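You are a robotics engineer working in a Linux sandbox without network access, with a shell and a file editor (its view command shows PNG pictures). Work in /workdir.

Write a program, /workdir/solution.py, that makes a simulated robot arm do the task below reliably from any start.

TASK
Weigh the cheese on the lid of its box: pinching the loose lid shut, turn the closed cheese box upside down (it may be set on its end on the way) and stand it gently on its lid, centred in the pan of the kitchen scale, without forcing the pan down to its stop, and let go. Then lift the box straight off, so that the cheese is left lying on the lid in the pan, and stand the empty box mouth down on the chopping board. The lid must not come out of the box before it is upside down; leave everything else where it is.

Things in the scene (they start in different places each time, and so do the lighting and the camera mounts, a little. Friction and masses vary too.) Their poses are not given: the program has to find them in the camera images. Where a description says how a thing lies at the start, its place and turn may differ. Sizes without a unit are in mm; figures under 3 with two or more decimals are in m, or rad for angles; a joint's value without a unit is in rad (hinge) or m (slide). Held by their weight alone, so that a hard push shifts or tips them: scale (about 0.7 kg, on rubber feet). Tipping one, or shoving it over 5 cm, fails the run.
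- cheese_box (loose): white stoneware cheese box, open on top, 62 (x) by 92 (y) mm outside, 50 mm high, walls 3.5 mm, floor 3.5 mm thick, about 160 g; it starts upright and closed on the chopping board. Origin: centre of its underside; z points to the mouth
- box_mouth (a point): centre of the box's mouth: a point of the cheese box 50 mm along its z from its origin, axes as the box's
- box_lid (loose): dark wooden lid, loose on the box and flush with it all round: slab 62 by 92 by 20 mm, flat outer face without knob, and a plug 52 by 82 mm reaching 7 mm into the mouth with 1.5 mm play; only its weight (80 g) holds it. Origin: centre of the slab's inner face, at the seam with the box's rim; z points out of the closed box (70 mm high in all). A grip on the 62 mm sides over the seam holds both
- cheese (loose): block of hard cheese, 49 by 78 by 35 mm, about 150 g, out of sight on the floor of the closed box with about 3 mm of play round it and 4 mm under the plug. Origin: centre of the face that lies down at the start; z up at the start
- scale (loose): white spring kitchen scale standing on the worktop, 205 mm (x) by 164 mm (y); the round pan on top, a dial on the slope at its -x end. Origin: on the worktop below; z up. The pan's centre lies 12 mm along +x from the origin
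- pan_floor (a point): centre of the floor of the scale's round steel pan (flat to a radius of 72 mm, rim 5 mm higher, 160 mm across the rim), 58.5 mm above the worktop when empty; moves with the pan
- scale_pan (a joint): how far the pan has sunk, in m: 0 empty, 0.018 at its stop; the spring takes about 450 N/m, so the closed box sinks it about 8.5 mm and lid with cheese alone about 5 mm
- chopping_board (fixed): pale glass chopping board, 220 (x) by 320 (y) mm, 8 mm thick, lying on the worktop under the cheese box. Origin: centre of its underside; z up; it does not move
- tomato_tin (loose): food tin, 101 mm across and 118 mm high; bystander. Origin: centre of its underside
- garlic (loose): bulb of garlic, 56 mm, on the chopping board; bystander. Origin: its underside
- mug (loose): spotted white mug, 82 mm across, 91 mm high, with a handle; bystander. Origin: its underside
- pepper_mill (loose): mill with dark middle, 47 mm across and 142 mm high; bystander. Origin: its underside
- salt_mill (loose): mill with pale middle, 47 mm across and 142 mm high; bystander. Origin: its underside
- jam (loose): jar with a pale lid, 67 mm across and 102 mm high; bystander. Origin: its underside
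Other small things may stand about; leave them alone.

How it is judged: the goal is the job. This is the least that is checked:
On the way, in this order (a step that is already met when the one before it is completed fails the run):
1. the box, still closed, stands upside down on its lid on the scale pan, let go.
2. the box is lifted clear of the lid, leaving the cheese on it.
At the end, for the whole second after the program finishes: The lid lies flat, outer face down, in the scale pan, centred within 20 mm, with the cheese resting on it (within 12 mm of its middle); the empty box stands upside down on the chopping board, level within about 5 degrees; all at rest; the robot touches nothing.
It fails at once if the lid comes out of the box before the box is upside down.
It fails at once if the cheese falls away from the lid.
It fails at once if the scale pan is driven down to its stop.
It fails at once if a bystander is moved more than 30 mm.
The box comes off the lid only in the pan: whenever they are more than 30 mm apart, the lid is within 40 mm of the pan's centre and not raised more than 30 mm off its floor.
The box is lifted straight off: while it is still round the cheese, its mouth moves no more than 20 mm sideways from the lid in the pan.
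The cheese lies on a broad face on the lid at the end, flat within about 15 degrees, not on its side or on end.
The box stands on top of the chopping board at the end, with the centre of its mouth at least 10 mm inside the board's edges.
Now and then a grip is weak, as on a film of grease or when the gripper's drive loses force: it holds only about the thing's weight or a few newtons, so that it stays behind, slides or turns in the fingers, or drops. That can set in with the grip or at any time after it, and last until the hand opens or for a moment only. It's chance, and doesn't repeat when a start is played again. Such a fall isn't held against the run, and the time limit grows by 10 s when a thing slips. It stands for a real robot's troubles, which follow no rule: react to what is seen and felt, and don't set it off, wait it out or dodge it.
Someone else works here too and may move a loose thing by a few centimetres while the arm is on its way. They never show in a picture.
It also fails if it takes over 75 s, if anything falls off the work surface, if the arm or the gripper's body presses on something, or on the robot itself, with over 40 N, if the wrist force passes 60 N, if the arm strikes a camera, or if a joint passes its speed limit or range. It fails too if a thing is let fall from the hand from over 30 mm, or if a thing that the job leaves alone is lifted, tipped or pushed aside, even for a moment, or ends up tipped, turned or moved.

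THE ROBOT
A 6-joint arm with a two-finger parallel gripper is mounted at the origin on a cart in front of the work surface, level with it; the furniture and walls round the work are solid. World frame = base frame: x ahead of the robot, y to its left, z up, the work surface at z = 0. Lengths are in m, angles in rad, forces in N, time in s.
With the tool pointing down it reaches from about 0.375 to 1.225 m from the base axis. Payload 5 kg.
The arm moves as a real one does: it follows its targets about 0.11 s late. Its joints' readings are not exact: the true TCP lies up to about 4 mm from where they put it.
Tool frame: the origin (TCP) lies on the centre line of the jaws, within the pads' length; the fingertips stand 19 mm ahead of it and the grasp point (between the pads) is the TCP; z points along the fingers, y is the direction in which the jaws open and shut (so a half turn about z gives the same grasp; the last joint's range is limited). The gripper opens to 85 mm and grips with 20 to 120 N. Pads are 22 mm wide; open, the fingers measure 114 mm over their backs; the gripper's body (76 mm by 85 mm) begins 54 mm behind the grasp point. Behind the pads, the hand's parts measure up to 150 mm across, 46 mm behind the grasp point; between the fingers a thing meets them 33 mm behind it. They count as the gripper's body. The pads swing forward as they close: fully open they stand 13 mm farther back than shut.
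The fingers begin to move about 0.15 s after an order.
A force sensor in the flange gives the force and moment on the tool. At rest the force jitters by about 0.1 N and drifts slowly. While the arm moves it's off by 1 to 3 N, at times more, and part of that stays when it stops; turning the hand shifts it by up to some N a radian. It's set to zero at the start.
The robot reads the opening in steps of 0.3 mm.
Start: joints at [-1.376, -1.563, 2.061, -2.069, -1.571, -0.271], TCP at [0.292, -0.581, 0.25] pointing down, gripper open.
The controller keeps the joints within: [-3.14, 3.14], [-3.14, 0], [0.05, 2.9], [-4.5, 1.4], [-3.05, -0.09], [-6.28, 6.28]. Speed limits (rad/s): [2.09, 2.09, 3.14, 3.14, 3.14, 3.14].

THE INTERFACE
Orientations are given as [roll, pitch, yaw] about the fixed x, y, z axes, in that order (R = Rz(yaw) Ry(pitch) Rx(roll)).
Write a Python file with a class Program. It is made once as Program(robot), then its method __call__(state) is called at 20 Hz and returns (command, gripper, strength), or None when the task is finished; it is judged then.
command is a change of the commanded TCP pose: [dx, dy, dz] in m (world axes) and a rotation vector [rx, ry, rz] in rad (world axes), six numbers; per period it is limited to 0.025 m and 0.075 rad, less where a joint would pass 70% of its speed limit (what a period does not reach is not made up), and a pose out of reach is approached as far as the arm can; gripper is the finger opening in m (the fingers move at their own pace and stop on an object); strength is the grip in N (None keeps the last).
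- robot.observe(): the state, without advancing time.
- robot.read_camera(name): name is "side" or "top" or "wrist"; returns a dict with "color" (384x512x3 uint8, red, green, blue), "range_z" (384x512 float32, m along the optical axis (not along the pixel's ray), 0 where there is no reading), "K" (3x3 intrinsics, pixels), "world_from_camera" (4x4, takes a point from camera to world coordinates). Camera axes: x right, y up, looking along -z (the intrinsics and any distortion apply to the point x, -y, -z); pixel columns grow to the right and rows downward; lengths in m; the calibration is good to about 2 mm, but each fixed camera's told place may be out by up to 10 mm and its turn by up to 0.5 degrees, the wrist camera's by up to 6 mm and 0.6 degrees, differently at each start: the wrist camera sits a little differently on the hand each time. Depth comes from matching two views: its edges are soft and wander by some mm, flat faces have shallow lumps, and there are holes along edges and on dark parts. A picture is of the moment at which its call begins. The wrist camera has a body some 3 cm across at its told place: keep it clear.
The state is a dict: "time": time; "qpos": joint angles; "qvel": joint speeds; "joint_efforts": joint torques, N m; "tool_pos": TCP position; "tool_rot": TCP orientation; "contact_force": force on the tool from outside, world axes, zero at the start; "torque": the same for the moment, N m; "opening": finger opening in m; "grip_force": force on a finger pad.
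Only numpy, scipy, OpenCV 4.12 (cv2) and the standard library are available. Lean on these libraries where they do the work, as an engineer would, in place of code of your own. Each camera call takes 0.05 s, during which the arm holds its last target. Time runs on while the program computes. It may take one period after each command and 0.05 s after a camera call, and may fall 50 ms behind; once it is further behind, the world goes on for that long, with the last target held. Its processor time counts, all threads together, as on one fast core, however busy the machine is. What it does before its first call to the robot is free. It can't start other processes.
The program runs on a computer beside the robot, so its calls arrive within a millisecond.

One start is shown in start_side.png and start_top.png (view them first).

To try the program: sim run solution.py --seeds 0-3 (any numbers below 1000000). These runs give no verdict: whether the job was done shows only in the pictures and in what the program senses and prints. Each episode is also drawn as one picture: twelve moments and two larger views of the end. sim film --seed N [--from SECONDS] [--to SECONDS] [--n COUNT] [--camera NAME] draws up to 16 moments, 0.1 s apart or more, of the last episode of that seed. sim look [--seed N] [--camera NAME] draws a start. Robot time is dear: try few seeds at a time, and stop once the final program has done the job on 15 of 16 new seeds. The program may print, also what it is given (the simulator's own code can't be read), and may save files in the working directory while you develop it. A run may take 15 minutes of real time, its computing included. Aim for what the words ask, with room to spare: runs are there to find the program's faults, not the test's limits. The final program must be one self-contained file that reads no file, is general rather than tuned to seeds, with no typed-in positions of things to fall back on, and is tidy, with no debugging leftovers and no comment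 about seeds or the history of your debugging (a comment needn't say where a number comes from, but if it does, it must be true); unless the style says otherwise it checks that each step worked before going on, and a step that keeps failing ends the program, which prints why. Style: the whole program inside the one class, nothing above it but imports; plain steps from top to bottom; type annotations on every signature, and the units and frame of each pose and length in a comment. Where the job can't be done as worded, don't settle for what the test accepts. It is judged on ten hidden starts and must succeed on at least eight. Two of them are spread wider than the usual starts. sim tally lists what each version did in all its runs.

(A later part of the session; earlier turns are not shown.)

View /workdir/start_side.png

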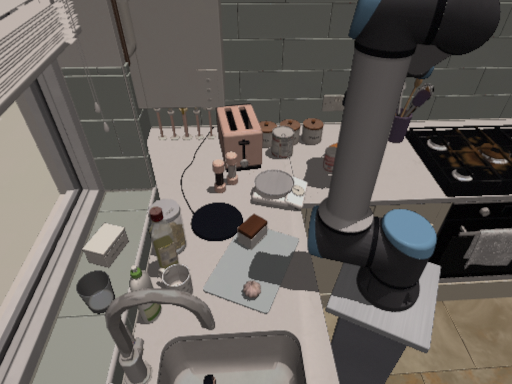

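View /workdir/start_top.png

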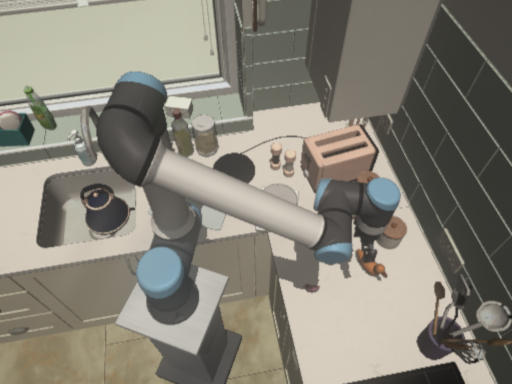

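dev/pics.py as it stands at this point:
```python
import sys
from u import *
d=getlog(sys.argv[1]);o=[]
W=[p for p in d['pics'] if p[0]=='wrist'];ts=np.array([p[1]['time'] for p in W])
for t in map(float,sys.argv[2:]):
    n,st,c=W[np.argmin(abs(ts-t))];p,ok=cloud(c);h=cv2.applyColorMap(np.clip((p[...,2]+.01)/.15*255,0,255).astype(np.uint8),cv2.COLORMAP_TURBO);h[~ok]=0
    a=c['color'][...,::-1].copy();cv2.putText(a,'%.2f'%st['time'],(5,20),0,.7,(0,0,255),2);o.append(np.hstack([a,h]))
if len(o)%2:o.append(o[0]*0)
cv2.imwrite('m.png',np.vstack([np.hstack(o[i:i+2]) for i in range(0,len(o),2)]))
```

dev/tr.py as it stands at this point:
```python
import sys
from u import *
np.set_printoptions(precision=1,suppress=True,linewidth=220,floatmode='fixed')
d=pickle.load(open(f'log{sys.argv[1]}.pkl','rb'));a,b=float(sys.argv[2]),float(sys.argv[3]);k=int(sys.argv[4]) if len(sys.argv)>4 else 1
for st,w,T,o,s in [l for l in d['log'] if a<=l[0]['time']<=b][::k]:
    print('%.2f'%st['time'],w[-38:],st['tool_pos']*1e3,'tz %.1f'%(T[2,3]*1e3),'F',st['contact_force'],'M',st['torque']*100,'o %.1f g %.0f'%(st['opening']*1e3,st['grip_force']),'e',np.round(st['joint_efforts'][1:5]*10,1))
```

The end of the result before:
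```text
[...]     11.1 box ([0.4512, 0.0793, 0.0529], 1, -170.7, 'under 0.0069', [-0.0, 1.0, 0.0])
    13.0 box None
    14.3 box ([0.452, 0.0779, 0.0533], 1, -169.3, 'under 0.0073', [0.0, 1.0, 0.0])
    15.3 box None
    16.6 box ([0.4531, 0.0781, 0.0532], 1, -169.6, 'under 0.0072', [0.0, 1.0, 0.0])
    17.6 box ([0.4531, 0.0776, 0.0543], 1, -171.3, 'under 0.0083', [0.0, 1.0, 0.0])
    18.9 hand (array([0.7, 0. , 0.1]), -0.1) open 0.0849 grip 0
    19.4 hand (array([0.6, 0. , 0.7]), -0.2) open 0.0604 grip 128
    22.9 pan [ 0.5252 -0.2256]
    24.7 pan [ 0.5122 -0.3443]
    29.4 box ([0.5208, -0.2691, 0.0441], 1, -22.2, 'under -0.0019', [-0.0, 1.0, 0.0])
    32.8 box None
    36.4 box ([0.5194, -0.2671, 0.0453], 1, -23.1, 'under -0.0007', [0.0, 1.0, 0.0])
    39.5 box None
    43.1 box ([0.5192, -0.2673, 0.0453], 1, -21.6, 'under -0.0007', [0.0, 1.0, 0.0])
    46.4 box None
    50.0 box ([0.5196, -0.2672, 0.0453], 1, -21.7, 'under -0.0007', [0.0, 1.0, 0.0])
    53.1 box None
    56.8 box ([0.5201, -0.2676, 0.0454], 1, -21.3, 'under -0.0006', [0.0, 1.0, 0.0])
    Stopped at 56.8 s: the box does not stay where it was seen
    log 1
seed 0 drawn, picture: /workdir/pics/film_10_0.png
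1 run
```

```bash
cd /workdir/dev; python3 pics.py 1 13.0 15.3 22.9 24.7 26.5 29.4; python3 tr.py 1 7.6 10.2;python3 tr.py 1 24.5 28.5 2
```

View /workdir/dev/m.png

```text
7.65 stand_on_end/turn/follow [466.5  63.7 102.8] tz 105.0 F [ 2.8 -3.0 -5.4] M [40.6  3.3  0.6] o 61.2 g 67 e [-156.3 -342.9  -50.9  -27.8]
7.70 stand_on_end/turn/follow [465.6  65.2 103.5] tz 104.6 F [ 3.8 -2.6 -5.9] M [47.7 -3.2  2.8] o 61.2 g 67 e [-130.7 -314.1  -48.6  -39.5]
7.80 stand_on_end/turn/follow [463.1  68.5 104.0] tz 103.9 F [ 3.9 -2.1 -6.0] M [87.1 12.5  0.1] o 61.2 g 67 e [-157.2 -336.0  -48.9  -31.8]
7.85 stand_on_end/turn/follow [462.1  70.1 104.1] tz 102.7 F [ 4.7 -3.1 -5.7] M [94.3  3.6  4.2] o 61.2 g 67 e [-137.0 -305.5  -43.5  -36.6]
7.95 stand_on_end/turn/follow [459.7  73.3 103.3] tz 101.5 F [ 3.1 -3.0 -6.6] M [128.9  21.0   0.7] o 61.2 g 67 e [-165.6 -322.7  -45.8  -37.8]
8.00 stand_on_end/turn/follow [458.8  74.8 102.9] tz 99.5 F [ 3.2 -3.5 -6.9] M [140.7  13.7   5.5] o 61.2 g 67 e [-199.8 -294.0  -39.5  -27.7]
8.10 stand_on_end/turn/follow [456.6  77.8 101.2] tz 98.3 F [ 3.9 -3.6 -6.9] M [165.2  25.3   1.4] o 61.2 g 67 e [-166.0 -304.4  -40.8  -46.5]
8.15 stand_on_end/turn/follow [455.8  79.1 100.4] tz 96.1 F [ 2.9 -4.1 -8.1] M [182.3  21.7   6.0] o 61.2 g 67 e [-297.2 -279.1  -38.7  -17.5]
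8.25 stand_on_end/turn/follow [453.8  81.7  98.2] tz 95.0 F [ 3.8 -5.3 -7.9] M [195.9  31.0   0.5] o 61.2 g 67 e [-215.2 -288.2  -36.5  -45.2]
8.30 stand_on_end/turn/follow [453.2  82.8  97.3] tz 93.1 F [ 4.7 -4.4 -8.8] M [212.3  29.7   5.5] o 61.2 g 67 e [-357.6 -264.1  -39.2  -17.0]
8.40 stand_on_end/turn/follow [451.7  84.8  95.0] tz 92.3 F [ 3.6 -5.2 -8.3] M [224.8  36.5   1.1] o 61.2 g 67 e [-292.6 -272.5  -36.1  -38.3]
8.45 stand_on_end/set_down/settle [451.3  85.7  94.2] tz 92.3 F [ 2.9 -5.1 -7.8] M [197.1  36.5  -0.8] o 61.2 g 63 e [-404.0 -251.8  -40.9  -13.8]
8.55 stand_on_end/set_down/settle [450.3  87.0  92.5] tz 92.3 F [ 3.7 -4.0 -8.0] M [197.6  31.4   6.8] o 61.7 g 16 e [-512.2 -250.0  -49.3   -0.4]
8.60 stand_on_end/set_down/settle [450.2  87.3  92.2] tz 92.3 F [ 3.8 -4.4 -7.0] M [186.4  33.5   5.2] o 61.7 g 15 e [-453.2 -241.9  -44.1   -9.8]
8.65 stand_on_end/set_down/settle [450.2  87.5  92.1] tz 92.3 F [ 3.8 -5.0 -7.4] M [190.2  35.0   2.2] o 61.7 g 15 e [-419.2 -241.7  -42.4  -14.6]
8.70 stand_on_end/set_down/settle [450.2  87.5  92.1] tz 92.3 F [ 3.8 -4.5 -7.0] M [188.8  35.4   2.6] o 61.7 g 15 e [-402.9 -241.2  -40.9  -16.7]
8.75 stand_on_end/set_down/settle [450.2  87.5  92.1] tz 92.3 F [ 3.6 -4.5 -7.2] M [188.3  34.7   3.5] o 61.7 g 15 e [-396.2 -240.8  -41.2  -17.7]
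8.80 stand_on_end/set_down [450.2  87.5  92.2] tz 91.9 F [ 3.8 -4.7 -6.9] M [187.8  35.7   1.9] o 61.7 g 15 e [-393.3 -240.9  -40.8  -18.2]
8.90 stand_on_end/set_down [450.2  87.5  92.2] tz 91.5 F [ 3.3 -4.6 -6.9] M [183.1  37.8   0.6] o 61.7 g 15 e [-379.9 -239.8  -41.9  -18.3]
8.95 stand_on_end/set_down [450.2  87.5  92.1] tz 91.1 F [ 3.0 -4.5 -6.3] M [178.3  34.3   2.2] o 61.7 g 15 e [-379.2 -237.2  -40.9  -17.4]
9.00 stand_on_end/set_down [450.2  87.5  91.8] tz 90.7 F [ 3.5 -4.7 -6.4] M [180.1  34.1   2.6] o 61.7 g 15 e [-385.2 -237.9  -40.5  -17.7]
9.05 stand_on_end/set_down [450.2  87.5  91.4] tz 90.3 F [ 3.3 -5.0 -6.7] M [181.5  35.0   1.8] o 61.7 g 15 e [-389.4 -238.5  -40.4  -17.8]
9.10 stand_on_end/set_down [450.2  87.5  91.1] tz 89.9 F [ 3.3 -4.4 -6.7] M [182.6  34.6   3.0] o 61.7 g 15 e [-391.7 -238.5  -40.4  -17.9]
9.15 stand_on_end/set_down [450.2  87.5  90.7] tz 89.5 F [ 3.7 -4.7 -6.6] M [183.9  35.2   2.8] o 61.7 g 15 e [-393.1 -238.5  -40.5  -18.1]
9.20 stand_on_end/set_down [450.2  87.5  90.2] tz 89.1 F [ 3.6 -4.7 -6.9] M [184.2  35.3   2.6] o 61.7 g 15 e [-394.1 -238.3  -40.6  -18.2]
9.25 stand_on_end/set_down [450.2  87.5  89.8] tz 88.7 F [ 3.4 -4.4 -6.4] M [185.7  35.4   2.1] o 61.7 g 15 e [-394.9 -238.0  -40.6  -18.4]
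9.30 stand_on_end/set_down [450.2  87.5  89.4] tz 88.3 F [ 3.6 -4.7 -6.7] M [186.9  35.3   3.0] o 61.7 g 14 e [-395.7 -237.8  -40.8  -18.5]
9.35 stand_on_end/set_down [450.2  87.5  89.0] tz 87.9 F [ 4.0 -4.5 -6.8] M [188.1  34.5   3.7] o 61.7 g 14 e [-396.5 -237.4  -40.7  -18.5]
9.40 stand_on_end/set_down [450.2  87.5  88.7] tz 87.5 F [ 3.4 -4.6 -5.9] M [170.1  40.1  -4.5] o 61.7 g 14 e [-393.1 -235.2  -40.5  -16.6]
9.45 stand_on_end/set_down [450.2  87.5  88.3] tz 87.1 F [ 3.4 -4.3 -6.0] M [171.4  39.0  -3.3] o 61.7 g 14 e [-394.0 -235.4  -40.5  -17.1]
9.50 stand_on_end/set_down [450.2  87.4  87.9] tz 86.7 F [ 3.0 -4.5 -6.3] M [171.3  39.1  -3.0] o 61.7 g 14 e [-394.6 -235.2  -40.6  -16.9]
9.55 stand_on_end/set_down [450.2  87.4  87.5] tz 86.3 F [ 3.5 -4.4 -6.1] M [171.1  38.6  -2.9] o 61.7 g 14 e [-395.1 -234.7  -40.6  -16.9]
9.60 stand_on_end/set_down [450.3  87.4  87.1] tz 87.1 F [ 3.6 -4.9 -4.0] M [137.2  38.7  -5.5] o 61.7 g 15 e [-388.5 -229.0  -39.3  -13.4]
9.65 stand_on_end/let_go_and_look/fingers [450.3  87.4  86.8] tz 87.1 F [ 3.6 -5.1 -4.5] M [141.3  33.4   0.3] o 61.7 g 15 e [-427.4 -233.2  -36.2  -14.0]
9.70 stand_on_end/let_go_and_look/fingers [450.3  87.4  86.8] tz 87.1 F [ 3.6 -5.2 -6.4] M [173.9  34.6   3.8] o 61.7 g 15 e [-404.7 -233.6  -40.2  -17.0]
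9.75 stand_on_end/let_go_and_look/fingers [450.2  87.4  86.9] tz 87.1 F [ 3.5 -5.4 -6.9] M [180.9  33.8   6.0] o 61.7 g 15 e [-394.0 -234.6  -41.3  -17.9]
9.80 stand_on_end/let_go_and_look/fingers [450.2  87.4  87.0] tz 87.1 F [ 3.8 -4.8 -7.1] M [179.9  33.1   5.1] o 61.7 g 15 e [-394.8 -234.4  -41.0  -17.7]
9.85 stand_on_end/let_go_and_look/fingers [450.3  87.4  87.1] tz 87.1 F [ 3.8 -4.8 -5.3] M [159.5  26.1   2.8] o 67.7 g 0 e [-390.7 -230.4  -39.2  -15.4]
9.90 stand_on_end/let_go_and_look/fingers [450.3  87.4  87.1] tz 87.1 F [ 3.5 -4.8 -5.9] M [158.9  26.3   2.7] o 74.5 g 0 e [-391.8 -230.8  -39.3  -15.5]
9.95 stand_on_end/let_go_and_look/fingers [450.3  87.4  87.1] tz 87.1 F [ 3.7 -5.0 -5.5] M [159.2  26.1   2.0] o 81.1 g 0 e [-392.6 -231.2  -39.2  -15.6]
10.00 stand_on_end/let_go_and_look/fingers [450.3  87.4  87.1] tz 87.1 F [ 3.8 -5.2 -5.7] M [158.4  26.0   1.6] o 84.9 g 0 e [-392.6 -230.9  -39.2  -15.6]
10.05 stand_on_end/let_go_and_look/fingers [450.3  87.4  87.1] tz 87.1 F [ 3.5 -5.3 -5.9] M [159.5  26.1   2.0] o 84.9 g 0 e [-393.0 -231.3  -39.2  -15.6]
10.10 and_on_end/let_go_and_look/move/follow [450.3  87.4  87.1] tz 87.9 F [ 3.5 -5.3 -5.6] M [159.6  26.0   2.4] o 84.9 g 0 e [-393.0 -231.3  -39.2  -15.6]
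10.15 and_on_end/let_go_and_look/move/follow [450.3  87.5  87.1] tz 90.2 F [ 3.7 -5.2 -6.2] M [159.0  25.7   3.2] o 84.9 g 0 e [-421.6 -238.4  -34.8  -15.4]
10.20 and_on_end/let_go_and_look/move/follow [450.1  87.9  87.5] tz 93.7 F [ 3.5 -5.6 -6.6] M [159.2  26.1   2.0] o 84.9 g 0 e [-467.6 -251.3  -25.1  -14.9]
24.50 stand_in_pan/lower_into_pan/settle [ 526.1 -191.9  100.2] tz 100.6 F [ 4.4 -3.9 -9.1] M [302.5 -12.6   5.7] o 60.4 g 131 e [-585.9 -158.8  -39.1  -28.2]
24.60 stand_in_pan/lower_into_pan/settle [ 526.4 -193.4  100.3] tz 100.6 F [ 4.7 -2.4 -8.7] M [310.4 -11.1   1.7] o 60.4 g 131 e [-563.0 -166.3  -44.8  -27.6]
24.70 an/lower_into_pan/move_box/move/follow [ 526.5 -193.6  100.3] tz 100.5 F [ 4.1 -2.1 -9.2] M [311.4  -7.1  -5.2] o 60.4 g 131 e [-555.5 -169.9  -46.9  -27.4]
24.85 an/lower_into_pan/move_box/move/follow [ 526.4 -194.0  100.3] tz 100.0 F [ 4.8 -1.9 -8.9] M [313.1 -16.0   9.2] o 60.4 g 131 e [-539.4 -167.4  -50.1  -27.5]
25.00 an/lower_into_pan/move_box/move/follow [ 526.2 -196.6  100.1] tz 99.3 F [ 5.2 -2.1 -8.3] M [298.0 -27.0  31.4] o 60.4 g 132 e [-530.7 -160.8  -49.1  -26.7]
25.15 an/lower_into_pan/move_box/move/follow [ 525.7 -202.4   99.6] tz 98.3 F [ 5.4 -1.9 -7.6] M [288.3 -23.3  27.2] o 60.4 g 131 e [-529.7 -158.4  -47.9  -25.4]
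25.30 an/lower_into_pan/move_box/move/follow [ 524.7 -210.9   98.7] tz 97.2 F [ 5.5 -1.9 -7.1] M [285.4 -22.4  25.1] o 60.4 g 131 e [-533.7 -156.3  -47.1  -24.8]
25.45 an/lower_into_pan/move_box/move/follow [ 523.6 -221.5   97.6] tz 95.9 F [ 5.4 -1.3 -7.6] M [282.7 -22.4  26.4] o 60.4 g 131 e [-539.3 -152.7  -46.0  -24.1]
25.60 an/lower_into_pan/move_box/move/follow [ 522.3 -233.5   96.4] tz 94.6 F [ 6.8 -0.9 -7.1] M [285.5 -29.2  37.2] o 60.4 g 131 e [-542.1 -146.6  -43.7  -25.0]
25.75 an/lower_into_pan/move_box/move/follow [ 520.8 -246.5   95.1] tz 93.2 F [ 3.8  2.1 -4.2] M [284.3   1.1 -16.5] o 60.4 g 131 e [-547.7 -155.3  -43.4  -20.8]
25.90 an/lower_into_pan/move_box/move/follow [ 519.4 -259.7   93.7] tz 91.9 F [ 4.6  2.3 -5.6] M [272.5   3.2 -18.6] o 60.4 g 131 e [-554.8 -151.1  -41.7  -19.1]
26.05 an/lower_into_pan/move_box/move/follow [ 517.9 -272.7   92.4] tz 90.8 F [ 3.9  0.9 -5.0] M [266.4   2.7 -19.0] o 60.4 g 131 e [-563.3 -147.4  -40.5  -18.0]
26.20 an/lower_into_pan/move_box/move/follow [ 516.6 -284.7   91.2] tz 89.8 F [ 3.9 -0.1 -6.7] M [261.1  -0.5 -12.2] o 60.4 g 131 e [-576.1 -142.0  -40.4  -17.9]
26.35 an/lower_into_pan/move_box/move/follow [ 515.5 -295.2   90.2] tz 89.1 F [ 5.7  1.5 -5.2] M [275.8 -10.8   3.0] o 60.4 g 131 e [-580.5 -137.2  -38.5  -20.0]
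26.50 an/lower_into_pan/move_box/move/follow [ 514.6 -303.7   89.3] tz 88.6 F [ 5.1  2.0 -4.8] M [270.6 -10.8   3.6] o 60.4 g 131 e [-589.9 -134.4  -38.4  -19.9]
26.65 an/lower_into_pan/move_box/move/follow [ 513.9 -309.4   88.7] tz 88.6 F [ 5.4  1.6 -5.5] M [271.2 -12.0   6.4] o 60.4 g 131 e [-598.4 -130.5  -38.2  -20.0]
26.80 an/lower_into_pan/move_box/move/follow [ 513.6 -311.9   88.5] tz 88.1 F [ 5.3  1.1 -5.6] M [272.9 -12.0   6.1] o 60.4 g 131 e [-593.3 -129.0  -39.3  -19.3]
26.95 an/lower_into_pan/move_box/move/follow [ 513.6 -312.2   88.1] tz 86.3 F [ 4.9  1.6 -5.1] M [269.2  -5.4  -5.1] o 60.4 g 131 e [-560.8 -132.4  -42.1  -18.0]
27.10 an/lower_into_pan/move_box/move/follow [ 513.6 -312.2   86.5] tz 83.4 F [ 5.5  1.9 -5.1] M [271.0  -3.5  -8.2] o 60.4 g 131 e [-555.0 -133.1  -43.3  -17.5]
27.25 an/lower_into_pan/move_box/move/follow [ 513.5 -312.2   83.7] tz 80.1 F [ 5.0  1.3 -5.6] M [276.8  -0.6 -15.4] o 60.4 g 131 e [-560.0 -131.3  -43.9  -17.5]
27.40 an/lower_into_pan/move_box/move/follow [ 513.5 -312.2   80.4] tz 76.9 F [ 5.2  1.2 -5.4] M [281.6  -6.6  -8.3] o 60.4 g 131 e [-571.6 -128.4  -44.2  -18.3]
27.55 an/lower_into_pan/move_box/move/follow [ 513.5 -312.2   77.2] tz 74.3 F [ 4.6  1.7 -5.8] M [282.5  -6.4 -13.3] o 60.4 g 131 e [-585.7 -125.0  -43.1  -18.0]
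27.70 an/lower_into_pan/move_box/move/follow [ 513.5 -312.2   74.6] tz 73.1 F [ 4.5  1.0 -5.8] M [276.4  -7.1 -15.3] o 60.4 g 131 e [-607.0 -123.5  -42.1  -18.1]
27.85 stand_in_pan/lower_into_pan/settle [ 513.5 -312.2   73.1] tz 73.1 F [ 3.8  1.2 -6.0] M [284.4  -5.5 -19.7] o 60.4 g 131 e [-627.0 -122.7  -41.5  -18.2]
27.95 stand_in_pan/let_go_and_look/fingers [ 513.5 -312.2   72.9] tz 73.1 F [ 4.5  1.1 -5.4] M [280.1  -6.7 -17.6] o 60.4 g 131 e [-615.7 -121.8  -41.2  -17.8]
28.05 stand_in_pan/let_go_and_look/fingers [ 513.5 -312.2   72.9] tz 73.1 F [ 4.1  1.5 -5.4] M [280.1  -5.6 -19.3] o 60.4 g 132 e [-612.5 -122.0  -41.2  -17.7]
28.15 stand_in_pan/let_go_and_look/fingers [ 513.6 -312.5   73.0] tz 73.1 F [ 4.6 -7.4 -7.0] M [187.3  -9.0   8.6] o 73.2 g 0 e [-612.6  -97.0  -40.3  -12.9]
28.25 stand_in_pan/let_go_and_look/fingers [ 513.6 -312.5   73.0] tz 73.1 F [ 4.4 -7.3 -6.8] M [187.9  -8.9   8.1] o 84.6 g 0 e [-612.3  -98.6  -40.2  -12.7]
28.35 and_in_pan/let_go_and_look/move/follow [ 513.6 -312.5   73.1] tz 73.7 F [ 4.2 -7.5 -6.6] M [187.3  -8.5   8.5] o 84.9 g 0 e [-612.6  -98.9  -40.4  -12.9]
28.45 and_in_pan/let_go_and_look/move/follow [ 513.7 -311.9   73.4] tz 78.2 F [ 4.2 -7.8 -7.1] M [190.6 -13.9  17.1] o 85.1 g 0 e [-691.1  -86.5  -31.8  -16.5]
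```

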